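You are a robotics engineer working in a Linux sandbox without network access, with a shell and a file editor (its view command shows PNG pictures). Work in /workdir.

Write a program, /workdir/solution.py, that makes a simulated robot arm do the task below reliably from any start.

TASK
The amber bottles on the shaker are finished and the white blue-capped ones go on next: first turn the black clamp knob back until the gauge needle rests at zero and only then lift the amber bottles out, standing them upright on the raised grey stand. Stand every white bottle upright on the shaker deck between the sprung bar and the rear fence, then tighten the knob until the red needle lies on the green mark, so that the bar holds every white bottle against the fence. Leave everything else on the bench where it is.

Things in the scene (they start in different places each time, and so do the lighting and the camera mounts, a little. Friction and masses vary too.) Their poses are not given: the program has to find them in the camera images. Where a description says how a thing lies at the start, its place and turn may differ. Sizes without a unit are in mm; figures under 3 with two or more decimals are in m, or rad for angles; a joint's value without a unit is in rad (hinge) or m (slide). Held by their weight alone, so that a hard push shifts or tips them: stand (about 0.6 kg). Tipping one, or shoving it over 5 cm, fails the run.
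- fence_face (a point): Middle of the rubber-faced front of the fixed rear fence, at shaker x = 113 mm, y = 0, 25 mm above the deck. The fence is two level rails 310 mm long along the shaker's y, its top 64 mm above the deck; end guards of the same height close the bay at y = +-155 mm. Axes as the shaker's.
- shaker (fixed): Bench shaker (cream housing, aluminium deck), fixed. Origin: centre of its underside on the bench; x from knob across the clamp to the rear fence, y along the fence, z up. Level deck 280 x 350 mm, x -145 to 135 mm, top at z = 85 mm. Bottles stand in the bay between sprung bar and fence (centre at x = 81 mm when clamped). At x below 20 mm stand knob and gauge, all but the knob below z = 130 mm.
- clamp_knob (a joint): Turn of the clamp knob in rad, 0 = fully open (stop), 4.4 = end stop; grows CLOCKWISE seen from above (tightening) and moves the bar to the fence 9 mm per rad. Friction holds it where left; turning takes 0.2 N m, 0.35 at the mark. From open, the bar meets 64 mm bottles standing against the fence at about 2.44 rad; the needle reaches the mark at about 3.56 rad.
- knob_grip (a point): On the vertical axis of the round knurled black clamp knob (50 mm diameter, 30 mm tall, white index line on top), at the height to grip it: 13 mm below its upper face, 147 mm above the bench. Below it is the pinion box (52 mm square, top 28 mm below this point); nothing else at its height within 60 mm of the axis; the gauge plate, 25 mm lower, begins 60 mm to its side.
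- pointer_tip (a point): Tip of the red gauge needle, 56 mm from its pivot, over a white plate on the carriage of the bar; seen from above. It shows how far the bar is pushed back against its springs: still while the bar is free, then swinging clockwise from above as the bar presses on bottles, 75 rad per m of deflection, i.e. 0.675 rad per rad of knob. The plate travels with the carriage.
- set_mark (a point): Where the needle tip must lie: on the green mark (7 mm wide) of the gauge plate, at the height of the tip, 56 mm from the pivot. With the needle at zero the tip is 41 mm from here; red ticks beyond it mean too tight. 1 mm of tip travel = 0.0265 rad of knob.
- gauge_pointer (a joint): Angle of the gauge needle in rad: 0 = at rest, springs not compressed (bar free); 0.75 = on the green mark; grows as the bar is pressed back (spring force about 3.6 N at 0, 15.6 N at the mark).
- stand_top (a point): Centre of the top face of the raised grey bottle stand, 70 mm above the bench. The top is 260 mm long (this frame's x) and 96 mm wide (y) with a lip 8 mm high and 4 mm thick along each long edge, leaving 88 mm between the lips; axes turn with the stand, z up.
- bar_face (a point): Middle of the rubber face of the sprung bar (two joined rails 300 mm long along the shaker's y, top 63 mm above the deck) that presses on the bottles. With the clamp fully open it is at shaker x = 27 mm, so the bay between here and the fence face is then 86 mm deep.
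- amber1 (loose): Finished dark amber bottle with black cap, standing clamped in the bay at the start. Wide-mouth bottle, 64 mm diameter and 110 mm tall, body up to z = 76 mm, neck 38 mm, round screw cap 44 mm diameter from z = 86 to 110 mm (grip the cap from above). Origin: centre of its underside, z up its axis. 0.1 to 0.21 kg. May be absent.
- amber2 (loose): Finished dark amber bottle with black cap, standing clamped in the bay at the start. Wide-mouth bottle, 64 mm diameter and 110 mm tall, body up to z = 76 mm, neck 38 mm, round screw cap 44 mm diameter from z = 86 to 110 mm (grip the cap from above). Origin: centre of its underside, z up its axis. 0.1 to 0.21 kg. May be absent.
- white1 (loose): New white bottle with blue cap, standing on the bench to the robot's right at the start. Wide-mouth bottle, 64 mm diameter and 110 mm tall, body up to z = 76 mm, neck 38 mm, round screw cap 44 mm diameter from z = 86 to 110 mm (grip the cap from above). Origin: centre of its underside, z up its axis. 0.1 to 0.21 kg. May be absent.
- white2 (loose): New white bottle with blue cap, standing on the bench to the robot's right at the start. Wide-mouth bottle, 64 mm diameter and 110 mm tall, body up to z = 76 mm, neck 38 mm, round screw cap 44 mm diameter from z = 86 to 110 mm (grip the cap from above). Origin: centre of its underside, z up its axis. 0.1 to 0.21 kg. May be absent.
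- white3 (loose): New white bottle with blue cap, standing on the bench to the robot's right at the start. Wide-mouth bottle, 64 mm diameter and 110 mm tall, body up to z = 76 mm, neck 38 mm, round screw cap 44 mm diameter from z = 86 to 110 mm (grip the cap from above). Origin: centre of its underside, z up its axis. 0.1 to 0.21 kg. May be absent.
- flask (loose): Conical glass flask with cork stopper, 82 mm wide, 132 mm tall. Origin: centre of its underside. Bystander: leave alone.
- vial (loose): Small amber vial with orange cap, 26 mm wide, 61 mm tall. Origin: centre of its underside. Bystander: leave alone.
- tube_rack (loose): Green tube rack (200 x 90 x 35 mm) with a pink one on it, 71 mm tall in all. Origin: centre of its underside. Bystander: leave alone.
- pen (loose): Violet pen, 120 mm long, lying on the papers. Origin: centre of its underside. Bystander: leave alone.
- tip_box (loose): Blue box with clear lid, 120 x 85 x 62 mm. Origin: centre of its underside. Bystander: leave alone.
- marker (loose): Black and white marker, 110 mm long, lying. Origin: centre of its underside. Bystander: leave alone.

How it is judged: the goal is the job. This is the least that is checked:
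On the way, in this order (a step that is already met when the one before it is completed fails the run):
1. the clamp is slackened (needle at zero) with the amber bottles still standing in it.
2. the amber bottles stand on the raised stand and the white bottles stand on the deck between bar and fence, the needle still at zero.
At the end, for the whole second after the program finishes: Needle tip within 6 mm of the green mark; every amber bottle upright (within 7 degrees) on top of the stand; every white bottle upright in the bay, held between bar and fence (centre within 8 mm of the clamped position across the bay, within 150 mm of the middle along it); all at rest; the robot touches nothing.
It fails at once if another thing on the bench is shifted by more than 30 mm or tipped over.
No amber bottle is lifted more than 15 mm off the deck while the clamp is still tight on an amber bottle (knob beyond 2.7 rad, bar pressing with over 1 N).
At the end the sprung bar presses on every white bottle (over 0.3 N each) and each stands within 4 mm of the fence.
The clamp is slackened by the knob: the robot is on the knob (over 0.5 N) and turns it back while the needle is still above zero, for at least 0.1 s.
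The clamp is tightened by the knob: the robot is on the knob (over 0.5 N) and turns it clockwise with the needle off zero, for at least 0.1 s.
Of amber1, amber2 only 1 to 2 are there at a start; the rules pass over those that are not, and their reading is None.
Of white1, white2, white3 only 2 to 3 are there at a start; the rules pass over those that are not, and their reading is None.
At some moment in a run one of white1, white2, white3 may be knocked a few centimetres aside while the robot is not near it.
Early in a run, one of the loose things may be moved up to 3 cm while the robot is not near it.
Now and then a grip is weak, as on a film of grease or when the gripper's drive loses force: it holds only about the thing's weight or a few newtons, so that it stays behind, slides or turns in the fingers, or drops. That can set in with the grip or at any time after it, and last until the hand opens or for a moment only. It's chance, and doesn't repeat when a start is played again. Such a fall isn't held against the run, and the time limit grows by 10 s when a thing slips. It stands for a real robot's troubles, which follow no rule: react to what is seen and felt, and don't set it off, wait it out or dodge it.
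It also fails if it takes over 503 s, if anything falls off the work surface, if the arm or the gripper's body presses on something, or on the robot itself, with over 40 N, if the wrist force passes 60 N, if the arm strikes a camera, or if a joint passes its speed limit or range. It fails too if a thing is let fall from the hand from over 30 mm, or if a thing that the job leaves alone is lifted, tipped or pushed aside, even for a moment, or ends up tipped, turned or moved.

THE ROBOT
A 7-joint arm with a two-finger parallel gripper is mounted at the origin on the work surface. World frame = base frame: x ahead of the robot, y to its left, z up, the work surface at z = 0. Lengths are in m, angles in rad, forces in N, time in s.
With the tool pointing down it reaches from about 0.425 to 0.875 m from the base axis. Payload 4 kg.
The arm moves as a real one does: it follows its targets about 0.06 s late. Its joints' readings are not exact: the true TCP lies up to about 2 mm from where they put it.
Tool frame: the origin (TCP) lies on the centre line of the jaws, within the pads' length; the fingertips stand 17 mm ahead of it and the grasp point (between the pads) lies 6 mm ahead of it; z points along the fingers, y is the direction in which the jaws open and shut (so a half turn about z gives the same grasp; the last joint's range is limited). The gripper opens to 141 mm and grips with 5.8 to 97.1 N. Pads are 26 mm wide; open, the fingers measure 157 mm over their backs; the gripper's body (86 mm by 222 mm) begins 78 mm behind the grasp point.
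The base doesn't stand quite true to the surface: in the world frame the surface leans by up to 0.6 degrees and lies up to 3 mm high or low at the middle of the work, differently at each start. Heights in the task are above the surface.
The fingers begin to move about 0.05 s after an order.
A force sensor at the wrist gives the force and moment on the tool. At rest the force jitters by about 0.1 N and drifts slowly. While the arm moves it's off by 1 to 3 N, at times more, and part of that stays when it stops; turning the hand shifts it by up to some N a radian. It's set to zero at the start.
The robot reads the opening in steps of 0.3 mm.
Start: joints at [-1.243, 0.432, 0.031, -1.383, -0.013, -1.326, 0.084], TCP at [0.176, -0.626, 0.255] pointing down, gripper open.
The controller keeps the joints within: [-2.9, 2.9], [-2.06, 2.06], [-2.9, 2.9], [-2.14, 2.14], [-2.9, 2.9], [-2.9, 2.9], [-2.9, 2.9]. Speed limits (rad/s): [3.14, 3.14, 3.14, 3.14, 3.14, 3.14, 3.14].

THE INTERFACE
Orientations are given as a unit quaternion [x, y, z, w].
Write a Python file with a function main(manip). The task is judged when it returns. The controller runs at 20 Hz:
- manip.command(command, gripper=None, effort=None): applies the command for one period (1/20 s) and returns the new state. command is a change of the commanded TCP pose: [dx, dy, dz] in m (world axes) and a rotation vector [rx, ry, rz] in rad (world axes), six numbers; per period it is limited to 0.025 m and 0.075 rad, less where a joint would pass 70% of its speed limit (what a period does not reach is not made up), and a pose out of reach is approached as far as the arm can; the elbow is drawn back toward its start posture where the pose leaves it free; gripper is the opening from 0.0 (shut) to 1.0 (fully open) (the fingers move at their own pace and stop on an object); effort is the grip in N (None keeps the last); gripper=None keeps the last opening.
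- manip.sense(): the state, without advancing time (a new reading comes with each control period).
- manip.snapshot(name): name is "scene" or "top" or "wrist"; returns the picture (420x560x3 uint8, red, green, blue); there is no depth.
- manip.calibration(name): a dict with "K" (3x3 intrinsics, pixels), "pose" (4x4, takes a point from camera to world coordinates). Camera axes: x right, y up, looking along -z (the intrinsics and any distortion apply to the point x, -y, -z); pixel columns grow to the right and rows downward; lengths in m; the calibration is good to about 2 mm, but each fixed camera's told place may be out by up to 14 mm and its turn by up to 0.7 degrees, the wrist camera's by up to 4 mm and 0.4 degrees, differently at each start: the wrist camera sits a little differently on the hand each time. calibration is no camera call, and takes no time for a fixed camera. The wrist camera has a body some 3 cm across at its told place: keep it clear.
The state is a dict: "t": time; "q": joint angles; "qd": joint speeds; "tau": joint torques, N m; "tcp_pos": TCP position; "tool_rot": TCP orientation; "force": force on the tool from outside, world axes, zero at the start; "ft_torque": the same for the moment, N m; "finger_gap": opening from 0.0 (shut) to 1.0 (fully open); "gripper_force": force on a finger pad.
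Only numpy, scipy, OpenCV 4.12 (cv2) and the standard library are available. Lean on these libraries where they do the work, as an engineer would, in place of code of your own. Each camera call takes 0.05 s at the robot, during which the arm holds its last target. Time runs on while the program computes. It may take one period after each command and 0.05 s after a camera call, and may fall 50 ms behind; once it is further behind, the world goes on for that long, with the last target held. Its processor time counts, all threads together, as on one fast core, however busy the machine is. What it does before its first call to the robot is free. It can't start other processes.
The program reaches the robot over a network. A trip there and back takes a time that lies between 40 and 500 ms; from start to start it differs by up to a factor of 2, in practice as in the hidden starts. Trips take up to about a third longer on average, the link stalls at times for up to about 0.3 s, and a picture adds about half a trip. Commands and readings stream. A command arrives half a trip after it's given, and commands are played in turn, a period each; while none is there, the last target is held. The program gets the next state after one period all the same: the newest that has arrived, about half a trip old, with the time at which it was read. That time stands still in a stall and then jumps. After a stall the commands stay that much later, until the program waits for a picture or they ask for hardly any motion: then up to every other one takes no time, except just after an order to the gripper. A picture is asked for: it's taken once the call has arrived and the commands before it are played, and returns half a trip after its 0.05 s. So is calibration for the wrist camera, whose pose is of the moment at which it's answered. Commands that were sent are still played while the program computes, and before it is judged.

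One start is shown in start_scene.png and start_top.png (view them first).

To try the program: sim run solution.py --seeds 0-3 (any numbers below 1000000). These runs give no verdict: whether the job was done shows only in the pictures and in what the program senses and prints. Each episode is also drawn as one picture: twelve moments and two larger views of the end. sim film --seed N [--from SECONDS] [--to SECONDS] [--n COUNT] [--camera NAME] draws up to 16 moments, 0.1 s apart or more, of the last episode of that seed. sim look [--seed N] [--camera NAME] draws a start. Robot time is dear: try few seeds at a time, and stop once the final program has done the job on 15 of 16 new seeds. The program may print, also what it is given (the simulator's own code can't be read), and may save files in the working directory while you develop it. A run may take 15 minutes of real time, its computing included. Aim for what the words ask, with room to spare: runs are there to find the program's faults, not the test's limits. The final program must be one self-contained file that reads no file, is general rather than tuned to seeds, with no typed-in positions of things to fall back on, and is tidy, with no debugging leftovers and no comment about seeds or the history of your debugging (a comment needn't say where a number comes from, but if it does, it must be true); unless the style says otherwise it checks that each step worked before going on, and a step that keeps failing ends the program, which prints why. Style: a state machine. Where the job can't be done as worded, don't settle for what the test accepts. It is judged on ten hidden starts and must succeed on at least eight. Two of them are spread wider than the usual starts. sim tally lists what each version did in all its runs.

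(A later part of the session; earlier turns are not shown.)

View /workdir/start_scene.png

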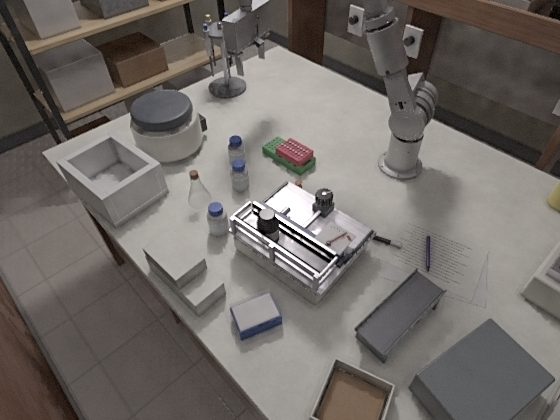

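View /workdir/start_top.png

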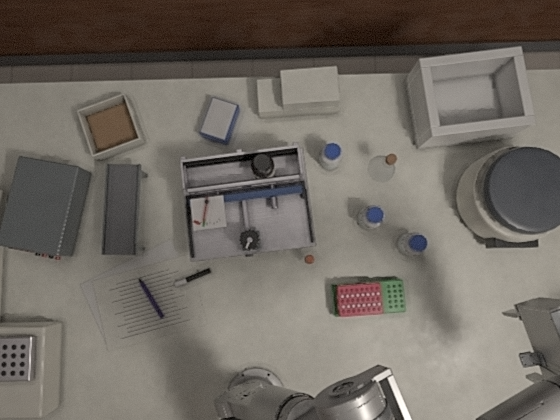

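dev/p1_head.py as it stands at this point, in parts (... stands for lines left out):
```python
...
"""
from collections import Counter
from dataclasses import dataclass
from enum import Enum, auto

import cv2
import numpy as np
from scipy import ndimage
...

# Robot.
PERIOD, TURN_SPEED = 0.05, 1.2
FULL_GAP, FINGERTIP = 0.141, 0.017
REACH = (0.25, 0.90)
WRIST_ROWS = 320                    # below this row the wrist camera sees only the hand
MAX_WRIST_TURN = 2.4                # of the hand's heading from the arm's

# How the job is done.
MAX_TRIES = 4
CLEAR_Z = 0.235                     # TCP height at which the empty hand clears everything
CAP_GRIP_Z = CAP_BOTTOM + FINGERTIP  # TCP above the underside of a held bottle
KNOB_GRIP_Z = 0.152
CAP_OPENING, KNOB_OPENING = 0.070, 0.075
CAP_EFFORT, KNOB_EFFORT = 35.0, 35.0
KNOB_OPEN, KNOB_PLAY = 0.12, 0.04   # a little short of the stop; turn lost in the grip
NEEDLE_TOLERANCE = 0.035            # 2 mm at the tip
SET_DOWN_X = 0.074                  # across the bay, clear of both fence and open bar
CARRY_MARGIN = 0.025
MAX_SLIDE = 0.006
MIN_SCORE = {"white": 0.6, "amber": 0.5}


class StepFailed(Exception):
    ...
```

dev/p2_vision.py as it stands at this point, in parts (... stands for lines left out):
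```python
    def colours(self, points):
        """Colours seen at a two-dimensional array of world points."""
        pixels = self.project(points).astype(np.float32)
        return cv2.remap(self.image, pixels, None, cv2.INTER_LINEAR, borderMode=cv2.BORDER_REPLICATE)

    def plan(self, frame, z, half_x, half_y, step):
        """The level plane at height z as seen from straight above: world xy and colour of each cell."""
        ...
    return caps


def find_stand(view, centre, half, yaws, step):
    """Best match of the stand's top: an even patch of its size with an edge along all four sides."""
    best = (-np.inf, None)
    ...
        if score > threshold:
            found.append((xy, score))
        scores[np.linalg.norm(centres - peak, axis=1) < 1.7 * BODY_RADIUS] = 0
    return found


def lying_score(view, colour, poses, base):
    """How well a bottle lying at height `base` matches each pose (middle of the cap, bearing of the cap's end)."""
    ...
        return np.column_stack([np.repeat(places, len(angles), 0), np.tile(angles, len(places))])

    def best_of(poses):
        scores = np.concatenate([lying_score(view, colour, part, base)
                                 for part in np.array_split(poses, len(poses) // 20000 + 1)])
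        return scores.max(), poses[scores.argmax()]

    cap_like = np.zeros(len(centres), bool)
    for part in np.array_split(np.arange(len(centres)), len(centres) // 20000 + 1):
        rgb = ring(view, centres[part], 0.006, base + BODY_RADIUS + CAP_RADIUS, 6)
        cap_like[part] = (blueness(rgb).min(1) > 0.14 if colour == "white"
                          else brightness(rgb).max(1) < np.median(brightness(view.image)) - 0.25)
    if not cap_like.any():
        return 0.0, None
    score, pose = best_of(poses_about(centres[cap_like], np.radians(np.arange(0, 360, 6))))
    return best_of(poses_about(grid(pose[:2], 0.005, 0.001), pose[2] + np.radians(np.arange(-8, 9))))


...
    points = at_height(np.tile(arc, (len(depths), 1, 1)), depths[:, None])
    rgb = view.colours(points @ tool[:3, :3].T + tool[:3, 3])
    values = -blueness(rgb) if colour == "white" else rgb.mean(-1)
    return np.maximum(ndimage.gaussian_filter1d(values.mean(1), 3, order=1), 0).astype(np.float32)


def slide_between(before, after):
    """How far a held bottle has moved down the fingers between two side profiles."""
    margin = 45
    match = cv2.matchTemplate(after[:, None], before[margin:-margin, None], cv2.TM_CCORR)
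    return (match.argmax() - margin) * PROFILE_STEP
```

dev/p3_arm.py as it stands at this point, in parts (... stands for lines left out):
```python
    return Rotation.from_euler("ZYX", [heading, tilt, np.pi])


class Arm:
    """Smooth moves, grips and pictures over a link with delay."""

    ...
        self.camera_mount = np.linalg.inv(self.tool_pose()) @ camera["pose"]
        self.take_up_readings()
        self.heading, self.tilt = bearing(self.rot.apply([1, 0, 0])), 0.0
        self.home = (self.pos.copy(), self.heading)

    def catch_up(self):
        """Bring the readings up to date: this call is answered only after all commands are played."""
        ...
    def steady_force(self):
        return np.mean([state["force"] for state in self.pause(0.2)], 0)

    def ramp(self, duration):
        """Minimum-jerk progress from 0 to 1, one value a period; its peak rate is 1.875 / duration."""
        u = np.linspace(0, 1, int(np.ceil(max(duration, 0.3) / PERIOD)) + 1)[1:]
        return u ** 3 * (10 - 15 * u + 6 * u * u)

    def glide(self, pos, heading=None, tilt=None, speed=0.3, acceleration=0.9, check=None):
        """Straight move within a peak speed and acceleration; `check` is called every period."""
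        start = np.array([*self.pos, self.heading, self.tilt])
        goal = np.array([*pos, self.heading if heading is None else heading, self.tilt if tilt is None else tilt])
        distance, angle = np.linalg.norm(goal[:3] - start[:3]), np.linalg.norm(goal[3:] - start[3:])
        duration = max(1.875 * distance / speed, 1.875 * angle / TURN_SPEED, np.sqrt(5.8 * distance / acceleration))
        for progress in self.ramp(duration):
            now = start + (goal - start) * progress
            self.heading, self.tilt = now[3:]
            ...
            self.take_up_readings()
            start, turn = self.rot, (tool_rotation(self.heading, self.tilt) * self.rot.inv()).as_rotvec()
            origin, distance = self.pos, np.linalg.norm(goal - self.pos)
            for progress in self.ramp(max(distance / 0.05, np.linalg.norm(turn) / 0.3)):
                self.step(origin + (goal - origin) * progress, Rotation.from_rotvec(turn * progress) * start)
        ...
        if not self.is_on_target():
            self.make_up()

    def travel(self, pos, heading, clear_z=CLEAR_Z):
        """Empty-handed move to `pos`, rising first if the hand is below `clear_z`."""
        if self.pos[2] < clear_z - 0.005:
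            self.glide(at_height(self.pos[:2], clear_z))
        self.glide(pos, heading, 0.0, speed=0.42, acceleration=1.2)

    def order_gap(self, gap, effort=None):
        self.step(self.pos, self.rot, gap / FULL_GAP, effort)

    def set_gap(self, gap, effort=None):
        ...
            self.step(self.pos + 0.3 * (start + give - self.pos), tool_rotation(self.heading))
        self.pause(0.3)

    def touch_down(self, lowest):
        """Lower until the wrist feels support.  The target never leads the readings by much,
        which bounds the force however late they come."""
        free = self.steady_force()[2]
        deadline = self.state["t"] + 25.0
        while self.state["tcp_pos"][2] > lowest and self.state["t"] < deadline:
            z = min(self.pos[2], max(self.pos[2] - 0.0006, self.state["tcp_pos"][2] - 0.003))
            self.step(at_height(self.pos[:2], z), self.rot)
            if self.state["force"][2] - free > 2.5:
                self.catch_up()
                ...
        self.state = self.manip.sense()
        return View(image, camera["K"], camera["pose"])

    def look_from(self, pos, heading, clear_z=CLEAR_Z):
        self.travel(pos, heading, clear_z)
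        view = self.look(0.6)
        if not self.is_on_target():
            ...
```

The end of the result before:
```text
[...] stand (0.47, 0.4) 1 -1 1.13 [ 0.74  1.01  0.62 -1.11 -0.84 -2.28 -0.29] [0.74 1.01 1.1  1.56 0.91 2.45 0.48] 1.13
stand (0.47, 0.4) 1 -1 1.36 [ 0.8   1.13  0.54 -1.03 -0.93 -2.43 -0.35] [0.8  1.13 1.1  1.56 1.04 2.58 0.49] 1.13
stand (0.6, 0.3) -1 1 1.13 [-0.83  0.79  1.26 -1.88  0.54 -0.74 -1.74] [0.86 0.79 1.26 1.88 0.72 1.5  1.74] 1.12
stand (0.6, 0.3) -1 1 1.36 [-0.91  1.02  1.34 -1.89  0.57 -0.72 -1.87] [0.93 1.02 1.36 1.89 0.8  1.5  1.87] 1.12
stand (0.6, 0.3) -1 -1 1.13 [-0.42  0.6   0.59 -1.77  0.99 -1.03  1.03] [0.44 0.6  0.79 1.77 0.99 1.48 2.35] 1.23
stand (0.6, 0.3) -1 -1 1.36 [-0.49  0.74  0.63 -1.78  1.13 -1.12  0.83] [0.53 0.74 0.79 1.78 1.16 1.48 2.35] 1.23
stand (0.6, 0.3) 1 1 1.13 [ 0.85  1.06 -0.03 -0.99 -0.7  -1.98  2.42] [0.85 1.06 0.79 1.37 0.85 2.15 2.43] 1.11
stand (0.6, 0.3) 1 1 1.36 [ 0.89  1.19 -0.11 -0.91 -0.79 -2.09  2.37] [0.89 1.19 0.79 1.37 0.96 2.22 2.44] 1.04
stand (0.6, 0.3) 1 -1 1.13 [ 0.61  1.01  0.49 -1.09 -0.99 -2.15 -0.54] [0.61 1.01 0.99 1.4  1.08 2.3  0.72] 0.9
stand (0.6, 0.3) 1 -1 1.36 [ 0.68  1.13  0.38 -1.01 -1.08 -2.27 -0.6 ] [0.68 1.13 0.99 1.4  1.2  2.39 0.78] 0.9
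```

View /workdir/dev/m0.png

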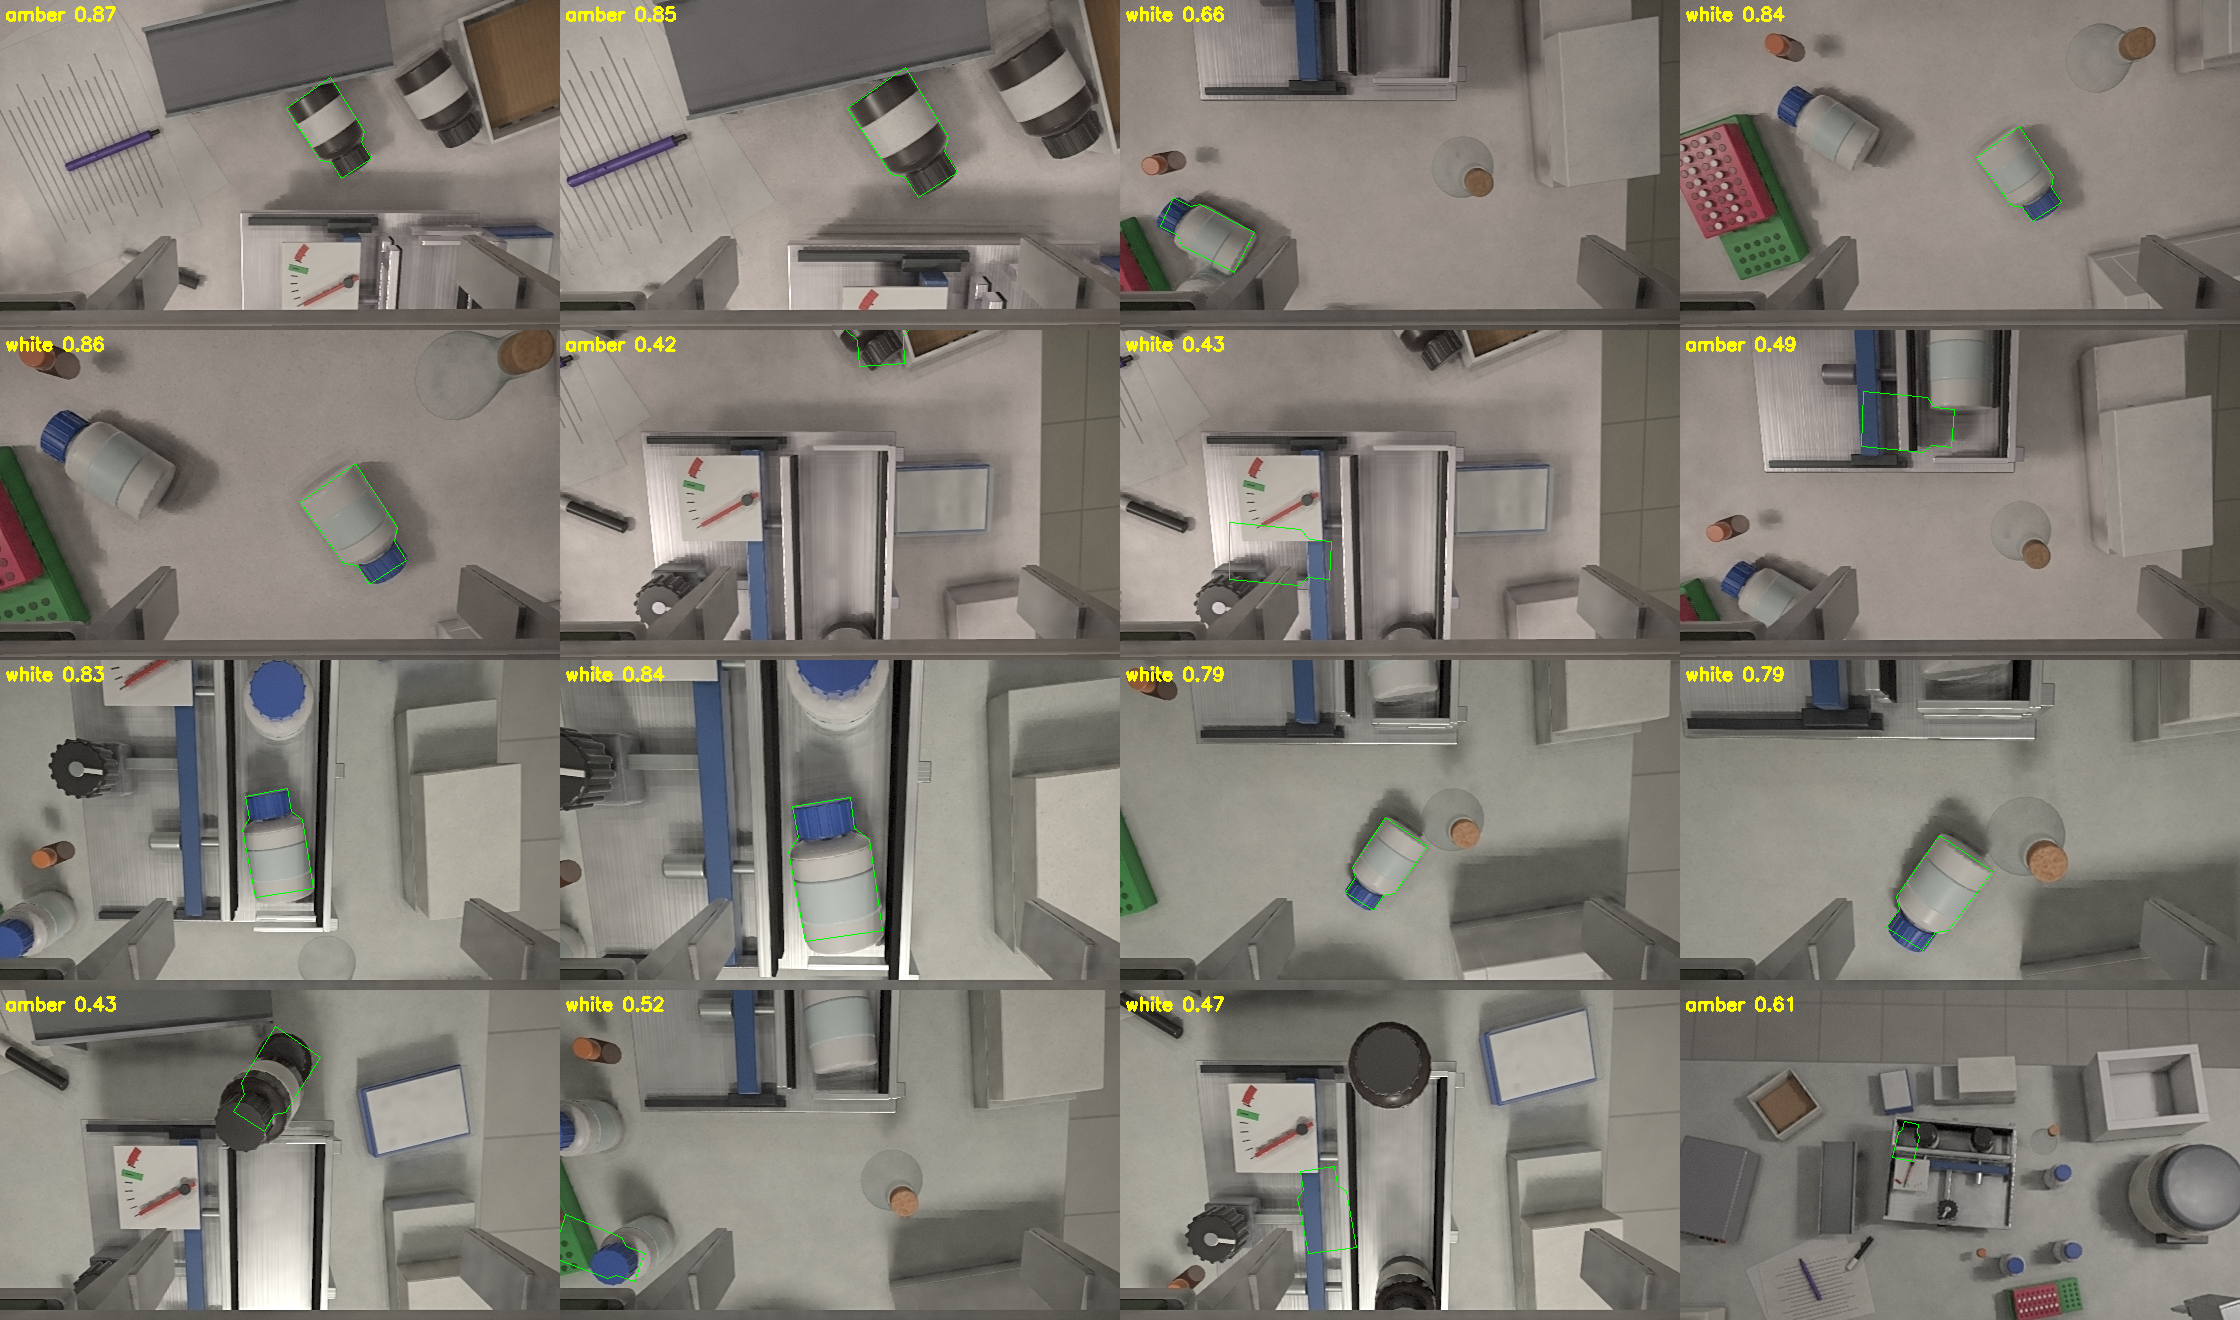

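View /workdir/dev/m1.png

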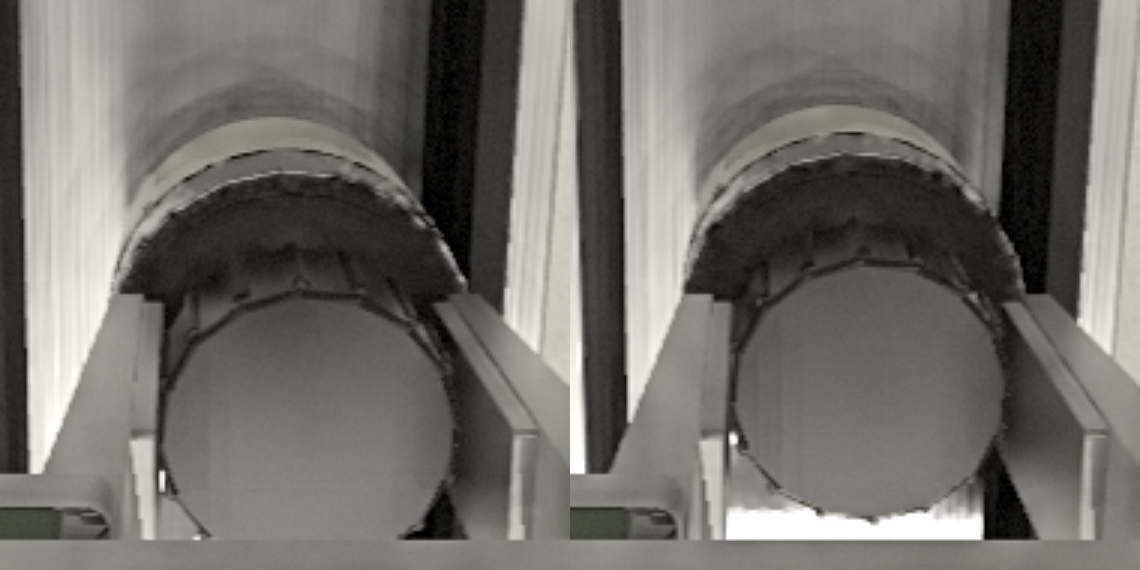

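```bash
cd /workdir; python3 - <<'E'
def rep(s,a,b):
    assert s.count(a)==1,(s.count(a),a); return s.replace(a,b)
h=open('dev/p1_head.py').read()
h=rep(h,"# Robot.\n","# Bystanders: the flask, and the tallest of the rest.\nFLASK_TOP, LOW_THINGS_TOP = 0.132, 0.071\n\n# Robot.\n")
h=rep(h,"FULL_GAP, FINGERTIP = 0.141, 0.017\nREACH = (0.25, 0.90)\n","""FULL_GAP, FINGERTIP = 0.141, 0.017
PALM_Z, PALM_HALF_X, PALM_HALF_Y = -0.072, 0.043, 0.111   # the gripper's body, in the tool frame
CAMERA_RADIUS, WRIST_Z = 0.02, -0.345
WRIST_REACH = (0.425, 0.875)
WORKSPACE = (0.25, 0.90)            # distances from the base at which things are looked for
""")
h=rep(h,"CAP_OPENING, KNOB_OPENING = 0.070, 0.075\nCAP_EFFORT, KNOB_EFFORT = 35.0, 35.0\n","""FALLEN_GRIP_DEPTH = 0.009           # the cap's axis ahead of the TCP when a fallen bottle is gripped
CAP_OPENING, KNOB_OPENING, FALLEN_OPENING = 0.070, 0.075, 0.058
EFFORT, FIRM_EFFORT = 35.0, 80.0
""")
h=rep(h,'MIN_SCORE = {"white": 0.6, "amber": 0.5}\n','MIN_SCORE = {"white": 0.6, "amber": 0.5, "lying": 0.62}\n')
open('dev/p1_head.py','w').write(h)

v=open('dev/p2_vision.py').read()
v=v.replace("REACH[","WORKSPACE[")
v=rep(v,'''        return cv2.remap(self.image, pixels, None, cv2.INTER_LINEAR, borderMode=cv2.BORDER_REPLICATE)
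''','''        parts = np.array_split(pixels, len(pixels) // 30000 + 1)    # remap takes at most 32767 rows
        return np.concatenate([cv2.remap(self.image, part, None, cv2.INTER_LINEAR, borderMode=cv2.BORDER_REPLICATE)
                               for part in parts])
''')
v=rep(v,'''        scores = np.concatenate([lying_score(view, colour, part, base)
                                 for part in np.array_split(poses, len(poses) // 20000 + 1)])
''','''        scores = lying_score(view, colour, poses, base)
''')
v=rep(v,'''    cap_like = np.zeros(len(centres), bool)
    for part in np.array_split(np.arange(len(centres)), len(centres) // 20000 + 1):
        rgb = ring(view, centres[part], 0.006, base + BODY_RADIUS + CAP_RADIUS, 6)
        cap_like[part] = (blueness(rgb).min(1) > 0.14 if colour == "white"
                          else brightness(rgb).max(1) < np.median(brightness(view.image)) - 0.25)
    if not cap_like.any():
        return 0.0, None
    score, pose = best_of(poses_about(centres[cap_like], np.radians(np.arange(0, 360, 6))))
''','''    cap_top = base + BODY_RADIUS + CAP_RADIUS
    rgb = ring(view, centres, 0.006, cap_top, 6)
    if colour == "white":
        cap_like = blueness(rgb).min(1) > 0.14
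    else:
        cap_like = np.median(brightness(rgb), 1) < np.median(brightness(view.image)) - 0.25
    centres = centres[cap_like & view.shows(at_height(centres, cap_top))]
    if not len(centres):
        return 0.0, None
    _, pose = best_of(poses_about(centres, np.radians(np.arange(0, 360, 8))))
''')
v=rep(v,'''    margin = 45
    match = cv2.matchTemplate(after[:, None], before[margin:-margin, None], cv2.TM_CCORR)
    return (match.argmax() - margin) * PROFILE_STEP
''','''    shifts = np.arange(1 - len(before), len(after)) * PROFILE_STEP
    return shifts[np.where(np.abs(shifts) < 0.03, np.correlate(after, before, "full"), -1).argmax()]
''')
v=rep(v,", 3, order=1), 0).astype(np.float32)",", 3, order=1), 0)")
v=rep(v,'''def find_stand(''','''def rough_corks(view):
    """Places of the small orange patches, one of which is the flask's cork."""
    step = 0.002
    xy, rgb, reachable = workspace_plan(view, FLASK_TOP, step)
    orange = (redness(rgb) > 0.15) & (rgb[..., 1] > 1.15 * rgb[..., 2]) & reachable
    return [points.mean(0) for points in blobs(orange, xy) if 0.0004 < len(points) * step ** 2 < 0.0015]


def find_stand(''')
open('dev/p2_vision.py','w').write(v)

a=open('dev/p3_arm.py').read()
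a=rep(a,'''        self.home = (self.pos.copy(), self.heading)
''','''        self.effort = None
''')
a=rep(a,'''    def travel(self, pos, heading, clear_z=CLEAR_Z):
        """Empty-handed move to `pos`, rising first if the hand is below `clear_z`."""
        if self.pos[2] < clear_z - 0.005:
            self.glide(at_height(self.pos[:2], clear_z))
        self.glide(pos, heading, 0.0, speed=0.42, acceleration=1.2)

    def order_gap(self, gap, effort=None):
''','''    def travel(self, pos, heading, tilt=0.0):
        """Empty-handed move to `pos`, rising clear first if the hand is low."""
        if self.pos[2] < CLEAR_Z - 0.005:
            self.glide(at_height(self.pos[:2], CLEAR_Z))
        self.glide(pos, heading, tilt, speed=0.42, acceleration=1.2)

    def order_gap(self, gap, effort=None):
        self.effort = effort or self.effort
''')
a=rep(a,'''    def look_from(self, pos, heading, clear_z=CLEAR_Z):
        self.travel(pos, heading, clear_z)''','''    def look_from(self, pos, heading):
        self.travel(pos, heading)''')
a=rep(a,'''    def ramp(self, duration):
        """Minimum-jerk progress from 0 to 1, one value a period; its peak rate is 1.875 / duration."""
        u = np.linspace(0, 1, int(np.ceil(max(duration, 0.3) / PERIOD)) + 1)[1:]
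        return u ** 3 * (10 - 15 * u + 6 * u * u)

''','')
a=a.replace("self.ramp(","ramp(")
a=rep(a,'''class Arm:''','''def ramp(duration):
    """Minimum-jerk progress from 0 to 1, one value a period; its peak rate is 1.875 / duration."""
    u = np.linspace(0, 1, int(np.ceil(max(duration, 0.3) / PERIOD)) + 1)[1:]
    return u ** 3 * (10 - 15 * u + 6 * u * u)


class Arm:''')
a=rep(a,'''        distance, angle = np.linalg.norm(goal[:3] - start[:3]), np.linalg.norm(goal[3:] - start[3:])
''','''        distance, angle = np.linalg.norm(goal[:3] - start[:3]), np.linalg.norm((goal[3:] - start[3:]) * (1, 2))
''')
open('dev/p3_arm.py','w').write(a)

j=open('dev/p4_job.py').read()
j=j.replace("REACH[","WORKSPACE[").replace("KNOB_EFFORT","EFFORT").replace("CAP_EFFORT","EFFORT")
j=rep(j,"    SEARCH = auto()\n","    SEARCH = auto()\n    GRASP_FALLEN = auto()\n    STAND_UP = auto()\n")
j=rep(j,"    State.CHECK_EMPTIED: State.CHOOSE,\n","    State.GRASP_FALLEN: State.SEARCH,\n    State.CHECK_EMPTIED: State.CHOOSE,\n")
j=rep(j,'''        self.top_error = np.zeros(2)    # to be added to what the top camera says
        self.bottles = []
''','''        self.bottles, self.corks = [], []
''')
j=rep(j,'''        self.slide = 0.0

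''','''        self.slide = 0.0
        self.upright_pose = None        # where the hand stands a fallen bottle up

''')
j=rep(j,'''        if not self.bottles:
''','''        self.corks = rough_corks(view)
        dbg('  corks', self.corks)
        if not self.bottles:
''')
j=rep(j,'''        self.top_error, self.shaker = shaker.origin - self.shaker.origin, shaker
        self.stand.origin = self.stand.origin + self.top_error
        for bottle in self.bottles:
            bottle.xy = bottle.xy + self.top_error
        dbg('  shaker', shaker, self.floor, self.top_error, score)
''','''        top_camera_error, self.shaker = self.shaker.origin - shaker.origin, shaker
        self.stand.origin = self.stand.origin - top_camera_error
        self.corks = [xy - top_camera_error for xy in self.corks]
        for bottle in self.bottles:
            bottle.xy = bottle.xy - top_camera_error
        dbg('  shaker', shaker, self.floor, top_camera_error, score)
''')
j=rep(j,'''    def on_shaker(self, xy, margin=0.0):
        x, y = np.moveaxis(self.shaker.local(xy), -1, 0)
        return (x > DECK_X[0] + margin) & (x < DECK_X[1] - margin) & (np.abs(y) < DECK_HALF_Y - margin)
''','''    def on_shaker(self, xy):
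        x, y = np.moveaxis(self.shaker.local(xy), -1, 0)
        return (x > DECK_X[0]) & (x < DECK_X[1]) & (np.abs(y) < DECK_HALF_Y)
''')
j=rep(j,'''    def heading_at(self, xy):''','''    def is_free(self, xy):
        return all(np.linalg.norm(xy - other.xy) > 2 * BODY_RADIUS + 0.010 for other in self.others())

    def tall_things(self):
        """Place, radius and top of what stands higher than the things around it."""
        things = [(other.xy, CAP_RADIUS, self.support(other.xy) + CAP_TOP) for other in self.others()]
        things += [(xy, 0.04, self.floor + FLASK_TOP) for xy in self.corks]
        return things + [(self.shaker.world([KNOB_X, 0.0]), KNOB_DIAMETER / 2, self.floor + HUB_TOP)]

    def hand_fits(self, pos, heading, tilt):
        """Whether the arm reaches a pose with the gripper's body and the camera clear of all that is known."""
        rot = tool_rotation(heading, tilt)
        wrist = np.linalg.norm((pos + rot.apply([0, 0, WRIST_Z]))[:2])
        if not WRIST_REACH[0] < wrist < WRIST_REACH[1] or abs(heading - bearing(pos)) > MAX_WRIST_TURN:
            return False
        body = np.mgrid[-PALM_HALF_X:PALM_HALF_X:7j, -PALM_HALF_Y:PALM_HALF_Y:17j, PALM_Z - 0.1:PALM_Z:8j]
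        camera = self.arm.camera_mount[:3, 3] + CAMERA_RADIUS * np.vstack([np.eye(3), -np.eye(3)])
        points = pos + rot.apply(np.vstack([body.reshape(3, -1).T, camera]))
        xy = points[:, :2]
        tops = self.floor + np.select([self.on_shaker(xy), self.on_stand(xy)], [FENCE_TOP, LIP_TOP], LOW_THINGS_TOP)
        for centre, radius, top in self.tall_things():
            tops = np.where(np.linalg.norm(xy - centre, axis=1) < radius + 0.012, np.maximum(tops, top), tops)
        return (points[:, 2] > tops + 0.004).all()

    def heading_at(self, xy):''')
j=rep(j,'''    def bottles_near(self, view, colour, xy, reach):
        """Places of the upright bottles of a colour that the view shows about xy, nearest first."""
        centres = grid(xy, reach, 0.003)
        centres = centres[np.linalg.norm(centres - self.shaker.world([KNOB_X, 0]), axis=1) > KNOB_DIAMETER]
        bases = self.support(centres)
        found = [sighting for base in np.unique(bases)
                 for sighting in find_bottles(view, colour, centres[bases == base], base, MIN_SCORE[colour])]
''','''    def levels_near(self, xy, reach, step):
        """Places about xy, grouped by the height of their support: (places, height) pairs."""
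        centres = grid(xy, reach, step)
        centres = centres[np.linalg.norm(centres - self.shaker.world([KNOB_X, 0]), axis=1) > KNOB_DIAMETER]
        bases = self.support(centres)
        return [(centres[bases == base], base) for base in np.unique(bases)]

    def lying_near(self, view, xy, reach):
        """Pose of the bottle being handled if the view shows it lying about xy, else None."""
        score, pose = max((find_lying(view, self.bottle.colour, *level) for level in self.levels_near(xy, reach, 0.005)),
                          key=lambda match: match[0])
        dbg('  lying', score, pose)
        return pose if score > MIN_SCORE["lying"] else None

    def bottles_near(self, view, colour, xy, reach):
        """Places of the upright bottles of a colour that the view shows about xy, nearest first."""
        found = [sighting for level in self.levels_near(xy, reach, 0.003)
                 for sighting in find_bottles(view, colour, *level, MIN_SCORE[colour])]
''')
j=rep(j,'''        return [place for place, _ in found]

    def look_at_bay''','''        return found

    def look_at_bay''')
j=rep(j,'''            if all(np.linalg.norm(xy - other.xy) > 2 * BODY_RADIUS + 0.010 for other in self.others()):
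                return xy''','''            if self.is_free(xy):
                return xy''')
j=rep(j,'''        tops = [(other.xy, self.support(other.xy) + CAP_TOP) for other in self.others()]
        tops.append((self.shaker.world([KNOB_X, 0.0]), self.floor + HUB_TOP))
        below = [top for xy, top in tops for leg in zip(self.route, self.route[1:])
                 if distance_to_path(xy, *leg) < BODY_RADIUS + CAP_RADIUS + 0.015]
''','''        below = [top for xy, radius, top in self.tall_things() for leg in zip(self.route, self.route[1:])
                 if distance_to_path(xy, *leg) < BODY_RADIUS + radius + 0.012]
''')
j=rep(j,'''    def check_hold(self):
        if not self.holding():
            self.bottle.xy = np.array(self.arm.state["tcp_pos"][:2])
            raise StepFailed(f"the {self.bottle.colour} bottle has slipped out of the fingers")
''','''    def grip_is_weak(self):
        return self.arm.state["gripper_force"] < 0.7 * EFFORT

    def check_hold(self):
        """Notice a lost bottle; squeeze harder if the grip slackens."""
        if not self.holding():
            self.bottle.xy = np.array(self.arm.state["tcp_pos"][:2])
            raise StepFailed(f"the {self.bottle.colour} bottle has slipped out of the fingers")
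        if self.grip_is_weak() and self.arm.effort < FIRM_EFFORT:
            dbg('  weak', self.arm.state['t'], self.arm.state['gripper_force'])
            self.arm.order_gap(0.0, FIRM_EFFORT)

    def check_grip(self):
        self.check_hold()
        if self.grip_is_weak():
            raise StepFailed(f"the grip has weakened to {self.arm.state['gripper_force']:.0f} N")
''')
j=rep(j,'''        self.route = self.plan_route(self.shaker.world([SET_DOWN_X, self.shaker.local(xy)[1]])
                                     if self.in_bay(xy) else xy, self.goal)
        return State.LIFT
''','''        self.route = self.plan_route(self.clear_of_shaker(xy), self.goal)
        return State.LIFT

    def clear_of_shaker(self, xy):
        """The place next to xy at which a bottle can go up and down without rubbing on the shaker."""
        x, y = self.shaker.local(xy)
        if self.in_bay(xy):
            x = SET_DOWN_X
        elif not self.on_shaker(xy) and DECK_X[0] < x < DECK_X[1]:
            y = np.sign(y) * max(abs(y), DECK_HALF_Y + BODY_RADIUS + 0.005)
        return self.shaker.world([x, y])
''')
j=rep(j,'''        self.look_at_held()
        for z in (arm.pos[2] + 0.015, self.carry_height()):
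            arm.glide(at_height(self.route[0], z), acceleration=0.5, check=self.check_hold)
            self.look_at_held()
            if abs(self.slide) > MAX_SLIDE or arm.state["gripper_force"] < 0.5 * EFFORT:
                raise StepFailed(f"the grip is weak (slid {1000 * self.slide:.0f} mm, "
                                 f"{arm.state['gripper_force']:.0f} N)")
''','''        self.look_at_held()
        for z in (arm.pos[2] + 0.015, self.carry_height()):
            self.check_grip()
            arm.glide(at_height(self.route[0], z), acceleration=0.5, check=self.check_grip)
            self.look_at_held()
            if abs(self.slide) > MAX_SLIDE:
                raise StepFailed(f"the bottle has slid {1000 * self.slide:.0f} mm in the fingers")
''')
j=rep(j,'''        for xy in self.bottles_in_bay(view, "white", MIN_SCORE["white"]):
            neighbours''','''        for xy, _ in self.bottles_in_bay(view, "white", MIN_SCORE["white"]):
            neighbours''')
i0=j.index("    def lower_and_release(self):");i1=j.index("    def set_down(self):")
j=j[:i0]+'''    def lower_and_release(self):
        """Stand the held bottle on what is below it.  The quick part of the way ends where shut fingers
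        would still miss the cap, in case the bottle drops out meanwhile."""
        arm = self.arm
        xy = arm.pos[:2]
        seated_z = self.support(xy) + CAP_GRIP_Z
        arm.glide(at_height(xy, min(seated_z + 0.032, arm.pos[2])), acceleration=0.5, check=self.check_hold)
        self.look_at_held()
        if abs(self.slide) < MAX_SLIDE:
            arm.glide(at_height(xy, min(seated_z + 0.011 + self.slide, arm.pos[2])), acceleration=0.3)
        felt = arm.touch_down(seated_z - 0.010)
        dbg('  touch', felt, round((arm.state['tcp_pos'][2] - seated_z) * 1000, 1), np.round(arm.state['force'], 1), arm.state['gripper_force'])
        self.bottle.xy = xy
        self.let_go(CAP_OPENING)

'''+j[i1:]
j=rep(j,"felt = arm.touch_down(seated_z - 0.010)","felt = arm.touch_down(seated_z - 0.010)")
i0=j.index("    def search(self):");i1=j.index("    # -- checks between")
j=j[:i0]+'''    # -- getting a lost bottle back

    def search(self):
        """Find the bottle being handled again, lying or standing, starting where it was last known."""
        bottle = self.bottle
        offsets = [(0, 0), (0, 0.25), (0, -0.25), (-0.2, 0), (0.2, 0)]
        for xy in bottle.xy + np.array(offsets):
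            xy = direction(bearing(xy)) * np.clip(np.linalg.norm(xy), 0.5, 0.75)
            view = self.arm.look_from(at_height(xy, 0.42), self.heading_at(xy))
            lying = self.lying_near(view, xy, 0.27)
            if lying is not None:
                bottle.xy = lying[:2] - CAP_TOP / 3 * direction(lying[2])
                return State.GRASP_FALLEN
            standing = self.unclaimed(self.bottles_near(view, bottle.colour, xy, 0.27), bottle)
            if standing:
                bottle.xy = standing[0]
                return State.GRASP
        raise StepFailed(f"the {bottle.colour} bottle is not to be found")

    def plan_standing_up(self, cap, cap_end):
        """Hand poses that grip a lying bottle's cap, leaning over it, and after a quarter turn about
        the jaws' axis hold the bottle upright at one end of the bay, leaning outward."""
        def hand_pose(point, heading, tilt):
            pos = point - tool_rotation(heading, tilt).apply([0, 0, FALLEN_GRIP_DEPTH])
            return pos, bearing(pos) + wrap(heading - bearing(pos)), tilt

        for lean, flip, side in product(np.radians([30, 20, 12]), (1, -1), (-1, 1)):
            end = self.shaker.world([SET_DOWN_X - 0.002, side * 0.106])
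            grip = hand_pose(cap, cap_end + (flip < 0) * np.pi, flip * lean)
            upright = hand_pose(at_height(end, self.floor + DECK_TOP + CAP_MIDDLE),
                                self.shaker.yaw - flip * side * np.pi / 2, flip * (lean - np.pi / 2))
            if self.is_free(end) and self.hand_fits(*grip) and self.hand_fits(*upright):
                dbg('  plan', np.degrees(lean), flip, side)
                return grip, upright
        raise StepFailed(f"the {self.bottle.colour} bottle has fallen where the hand cannot stand it up")

    def grasp_fallen(self):
        arm, bottle = self.arm, self.bottle
        view = arm.look_down_on(bottle.xy, self.support(bottle.xy) + 0.26, self.heading_at(bottle.xy))
        pose = self.lying_near(view, bottle.xy, 0.09)
        if pose is None:
            raise StepFailed(f"the fallen {bottle.colour} bottle has moved")
        xy, cap_end = pose[:2] + 0.002 * direction(pose[2]), pose[2]
        if self.in_bay(xy):     # the fingers only just fit between bar and fence
            x, y = self.shaker.local(xy)
            xy = self.shaker.world([np.clip(x, 0.068, 0.073), y])
            cap_end = self.shaker.yaw + np.copysign(np.pi / 2, wrap(cap_end - self.shaker.yaw))
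        cap = at_height(xy, self.support(xy) + BODY_RADIUS)
        (pos, heading, tilt), self.upright_pose = self.plan_standing_up(cap, cap_end)
        arm.order_gap(FALLEN_OPENING)
        arm.travel(at_height(pos[:2], CLEAR_Z + 0.03), heading, tilt)
        arm.make_up()
        arm.glide(pos + (0, 0, 0.045))
        arm.arrive()
        arm.touch_down(pos[2], speed=0.02, lead=0.004)
        arm.set_gap(0.0, FIRM_EFFORT)
        if not self.holding():
            self.let_go(FALLEN_OPENING)
            raise StepFailed("the fingers missed the fallen bottle's cap")
        return State.STAND_UP

    def stand_up(self):
        arm = self.arm
        if not self.holding():
            self.let_go(FALLEN_OPENING)
            return State.SEARCH
        pos, heading, tilt = self.upright_pose
        high = self.floor + DECK_TOP + 2 * CAP_TOP + 0.01
        gently = dict(acceleration=0.5, check=self.check_hold)
        arm.glide(at_height(arm.pos[:2], high), **gently)
        arm.glide(at_height(pos[:2], high), heading, 0.0, **gently)
        arm.glide(arm.pos, heading, tilt, **gently)
        arm.make_up()
        arm.glide(pos + (0, 0, 0.022), **gently)
        arm.settle()
        felt = arm.touch_down(pos[2] - 0.012)
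        dbg('  touch', felt, round((arm.state['tcp_pos'][2] - pos[2]) * 1000, 1), np.round(arm.state['force'], 1), np.round(arm.state['q'], 2))
        self.bottle.xy = pos[:2]
        self.let_go(CAP_OPENING)
        arm.glide(at_height(pos[:2], high - 0.04))
        arm.glide(arm.pos, tilt=0.0)
        return State.GRASP

'''+j[i1:]
i0=j.index("    def check_emptied(self):");i1=j.index("def main(")
j=j[:i0]+'''    def check_emptied(self):
        """Take stock of the amber bottles in the bay; doubtful sightings get a closer look."""
        found = []
        for xy, score in self.bottles_in_bay(self.look_at_bay(), "amber", 0.3):
            bottle = Bottle("amber", xy)
            if score > MIN_SCORE["amber"] or self.locate(bottle, 0.02):
                found.append(bottle)
        if not self.of_colour("amber"):
            if not found:
                raise StepFailed("no amber bottle is to be seen in the bay")
            self.measure_stand()
        self.bottles += found
        self.emptied = not found
        return State.CHOOSE

    def whites_in_bay(self):
        return [xy for xy, _ in self.bottles_in_bay(self.look_at_bay(), "white", MIN_SCORE["white"])]

    def check_loaded(self):
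        """Every white bottle must still stand in the bay."""
        found, whites = self.whites_in_bay(), self.of_colour("white")
        if len(found) < len(whites):
            for bottle in whites:
                bottle.placed = any(np.linalg.norm(xy - bottle.xy) < 0.02 for xy in found)
            raise StepFailed("a white bottle has left its place in the bay")
        return State.TIGHTEN

    def check_clamped(self):
        clamped = [xy for xy in self.whites_in_bay() if abs(self.shaker.local(xy)[0] - CLAMPED_X) < 0.005]
        if len(clamped) < len(self.of_colour("white")):
            raise StepFailed("not every white bottle stands against the fence")
        return State.DONE


'''+j[i1:]
open('dev/p4_job.py','w').write(j)
h=open('dev/p1_head.py').read();h=rep(h,"from enum import Enum, auto\n","from enum import Enum, auto\nfrom itertools import product\n");h=rep(h,"MAX_WRIST_TURN = 2.4 ","MAX_WRIST_TURN = 2.5 ");open('dev/p1_head.py','w').write(h)
a=open('dev/p3_arm.py').read()
a=rep(a,"def touch_down(self, lowest):","def touch_down(self, lowest, speed=0.012, lead=0.003):")
a=rep(a,'''            z = min(self.pos[2], max(self.pos[2] - 0.0006, self.state["tcp_pos"][2] - 0.003))
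''','''            z = min(self.pos[2], max(self.pos[2] - speed * PERIOD, self.state["tcp_pos"][2] - lead, lowest))
''')
a=rep(a,'''while self.state["tcp_pos"][2] > lowest and''','''while self.state["tcp_pos"][2] > lowest + 0.001 and''')
open('dev/p3_arm.py','w').write(a)
E
cat > dev/droptest.py <<'E'

class DropJob(Job):
    """Lets go of some bottles once, in mid-carry."""
    seen=()
    def carry(self):
        arm=self.arm
        if self.bottle in self.seen: return Job.carry(self)
        self.seen+=(self.bottle,)
        k=sum(b.colour==self.bottle.colour for b in self.seen)
        w=SPOTS[int(self.shaker.origin[1]<0)].get((self.bottle.colour,k))
        if w is None: return Job.carry(self)
        xy=self.shaker.world([SET_DOWN_X,w]); st=[]; orig=self.check_hold
        def chk():
            if len(st)==0 and np.linalg.norm(arm.pos[:2]-xy)<.008: st.append(0); print('DROP',w); arm.step(arm.pos,arm.rot,.06/FULL_GAP)
            elif 0<len(st)<8:
                st.append(0)
                if len(st)==8: arm.step(arm.pos,arm.rot,0.0)
            elif len(st)==0 or arm.gap<.04: orig()
        self.check_hold=chk
        try: return Job.carry(self)
        finally: del self.check_hold
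SPOTS=[{('amber',1):.15,('white',1):-.14},{('amber',2):.12,('white',1):-.195,('white',2):-.15}]
def main(manip): DropJob(manip).run()
E
sh dev/build.sh; (cat dev/full.py; echo 'dbg = print'; cat dev/droptest.py dev/rec.py) > dev/try_drop.py; sim run dev/try_drop.py --seeds 3,2 | grep -v "slide -\?[01]\.[05] 43.5 35.0"
```

```text
seed 3: ran (98.39 s, 3.46 s of it while the program computed)
  peaks (forces smoothed over 0.04 s; joint_speed as a share of its limit): {'wrist_N': 11.14, 'joint_speed': 0.41}
  printed:
    0.2 SURVEY
      corks [array([ 0.35509402, -0.15723077]), array([ 0.71530097, -0.23998058])]
    0.7 MEASURE_SHAKER
      shaker Frame(origin=array([0.5534995 , 0.05095829]), yaw=np.float64(0.022335193725108924)) -0.0004674428540744624 [ 0.00204246 -0.01884257] 0.71714544
    22.8 SLACKEN
      knob 3.53 0.732 1.0636773
      knob 0.162 -0.004 1.0212235
    43.3 CHOOSE
    43.3 CHECK_EMPTIED
      bay amber [(array([ 82., -77.]), 0.86), (array([ 79., 108.]), 0.82), (array([55., 55.]), 0.37)] 0.82
      near amber []
      stand 0.590044 Frame(origin=array([0.50423674, 0.39884744]), yaw=np.float64(0.03490658503988659))
    51.9 CHOOSE
    51.9 GRASP
      near amber [(array([ 84., 105.]), 0.76)]
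    57.8 LIFT
    61.4 CARRY
    DROP 0.15
      weak 62.9083 0.0
    63 s, CARRY: the amber bottle has slipped out of the fingers
    63.0 PUT_BACK
    65.5 SEARCH
      lying 0.83223176 [0.62993057 0.32883333 1.58824962]
    67.4 GRASP_FALLEN
      lying 0.7909735 [0.62857049 0.33217224 1.60570291]
      plan 20.0 1 1
    82 s, GRASP_FALLEN: the fingers missed the fallen bottle's cap
    81.8 SEARCH
      lying 0.90644956 [0.60957049 0.31717224 0.66322512]
    84.2 GRASP_FALLEN
      lying 0.8570877 [0.61167676 0.31659799 0.64577182]
    87 s, GRASP_FALLEN: the amber bottle has fallen where the hand cannot stand it up
    87.0 SEARCH
      lying 0.9153547 [0.61067676 0.31759799 0.68067841]
    89.2 GRASP_FALLEN
      lying 0.84760606 [0.61018141 0.31852291 0.6981317 ]
    92 s, GRASP_FALLEN: the amber bottle has fallen where the hand cannot stand it up
    91.7 SEARCH
      lying 0.8955756 [0.61118141 0.31652291 0.66322512]
    94.2 GRASP_FALLEN
      lying 0.86312765 [0.61328768 0.31394866 0.66322512]
    97 s, GRASP_FALLEN: the amber bottle has fallen where the hand cannot stand it up
    Stopped: GRASP_FALLEN failed 4 times, last because the amber bottle has fallen where the hand cannot stand it up.
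    saved /workdir/dev/runs/1799223494_42074.pkl
seed 2: ran (197.58 s, 7.5 s of it while the program computed)
  peaks (forces smoothed over 0.04 s; joint_speed as a share of its limit): {'wrist_N': 13.39, 'joint_speed': 0.48}
  printed:
    0.2 SURVEY
      corks [array([ 0.80726667, -0.34658333]), array([ 0.35468627, -0.15668627])]
    1.0 MEASURE_SHAKER
      shaker Frame(origin=array([ 0.56558368, -0.10710776]), yaw=np.float64(-0.09861890980676621)) -0.002747547880182777 [ 0.01187247 -0.00190164] 0.7186778
    21.3 SLACKEN
      knob 3.409 0.646 0.85116243
      knob 0.146 -0.015 1.006279
    42.9 CHOOSE
    42.9 CHECK_EMPTIED
      bay amber [(array([  83., -103.]), 0.82), (array([81., 85.]), 0.8)] 0.78
      stand 0.86293906 Frame(origin=array([0.5372696 , 0.24908722]), yaw=np.float64(-0.0349065850398866))
    49.4 CHOOSE
    49.4 GRASP
      near amber [(array([81., 84.]), 0.77)]
    55.9 LIFT
    60.2 CARRY
    64.0 SET_DOWN
      touch True 0.7 [-0.9  0.9 13.5] 34.95247721672058
    72.2 CHECK_PLACE
      near amber [(array([-117.,  350.]), 0.83)]
    74.3 CHOOSE
    74.3 GRASP
      near amber [(array([  81., -101.]), 0.8)]
    81.7 LIFT
    86.1 CARRY
    DROP 0.12
      weak 88.4667 0.0
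    89 s, CARRY: the amber bottle has slipped out of the fingers
    88.6 PUT_BACK
    91.4 SEARCH
      lying 0.52392447 [0.66548493 0.00787661 5.98647933]
      near amber [(array([-118.,  351.]), 0.88)]
      lying 0.42462495 [0.86948493 0.40887661 4.88692191]
      near amber []
      lying 0.76139367 [ 0.65148493 -0.07512339  4.69493569]
    101.9 GRASP_FALLEN
      lying 0.6023901 [ 0.67212486 -0.07446231  4.74729557]
    104 s, GRASP_FALLEN: the fallen amber bottle has moved
    104.4 SEARCH
      lying 0.6039741 [ 0.58212486 -0.03246231  4.86946861]
      near amber []
      lying 0.43751013 [0.68912486 0.06553769 1.50098316]
      near amber [(array([-119.,  351.]), 0.8)]
      lying 0.46724117 [ 0.58712486 -0.23546231  3.01941961]
      near amber [(array([  26., -317.]), 0.63)]
    115.0 GRASP
      near amber [(array([  25., -321.]), 0.7)]
    122.2 LIFT
    127.0 CARRY
    132.3 SET_DOWN
      touch True 4.3 [-0.8  0.6 13.2] 34.98213350772858
    139.8 CHECK_PLACE
      near amber [(array([-11., 349.]), 0.64)]
    141.9 CHOOSE
    141.9 CHECK_EMPTIED
      bay amber [] 0.19
    145.8 CHOOSE
    145.8 GRASP
      near white []
    150 s, GRASP: the white bottle is not where it was
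    149.8 SEARCH
      lying 0.67742264 [ 0.28340837 -0.37246057  0.20943951]
    152.2 GRASP_FALLEN
      lying 0.5134775 [ 0.32254296 -0.368084    0.20943951]
    155 s, GRASP_FALLEN: the fallen white bottle has moved
    155.2 SEARCH
      lying 0.58501256 [ 0.3178725  -0.37397565  0.26179939]
      near white [(array([-215., -283.]), 0.94), (array([ -76., -359.]), 0.8)]
    157.5 GRASP
      near white [(array([-217., -283.]), 0.98)]
    164.0 LIFT
    168.8 CARRY
    DROP -0.195
      weak 172.175 0.0
    172 s, CARRY: the white bottle has slipped out of the fingers
    172.3 PUT_BACK
    175.2 SEARCH
      lying 0.44205466 [ 0.55468203 -0.06671179  0.10471976]
      near white []
      lying 0.45387298 [ 0.55068203 -0.06671179  6.14355897]
      near white []
      lying 0.85382015 [ 0.57020498 -0.42918458  4.22369679]
    184.1 GRASP_FALLEN
      lying 0.9050137 [ 0.56941894 -0.43080983  4.22369679]
    186 s, GRASP_FALLEN: the white bottle has fallen where the hand cannot stand it up
    186.5 SEARCH
      lying 0.8618407 [ 0.57041894 -0.42880983  4.1887902 ]
    188.8 GRASP_FALLEN
      lying 0.9067891 [ 0.56875228 -0.43005557  4.2062435 ]
    191 s, GRASP_FALLEN: the white bottle has fallen where the hand cannot stand it up
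    191.2 SEARCH
      lying 0.8579629 [ 0.57275228 -0.43005557  4.22369679]
    193.5 GRASP_FALLEN
      lying 0.9070939 [ 0.56796623 -0.43068082  4.2062435 ]
    196 s, GRASP_FALLEN: the white bottle has fallen where the hand cannot stand it up
    Stopped: GRASP_FALLEN failed 4 times, last because the white bottle has fallen where the hand cannot stand it up.
    saved /workdir/dev/runs/1799223585_42074.pkl
seed 2 drawn, picture: /workdir/pics/film_10_2.png
seed 3 drawn, picture: /workdir/pics/film_10_3.png
2 run
```

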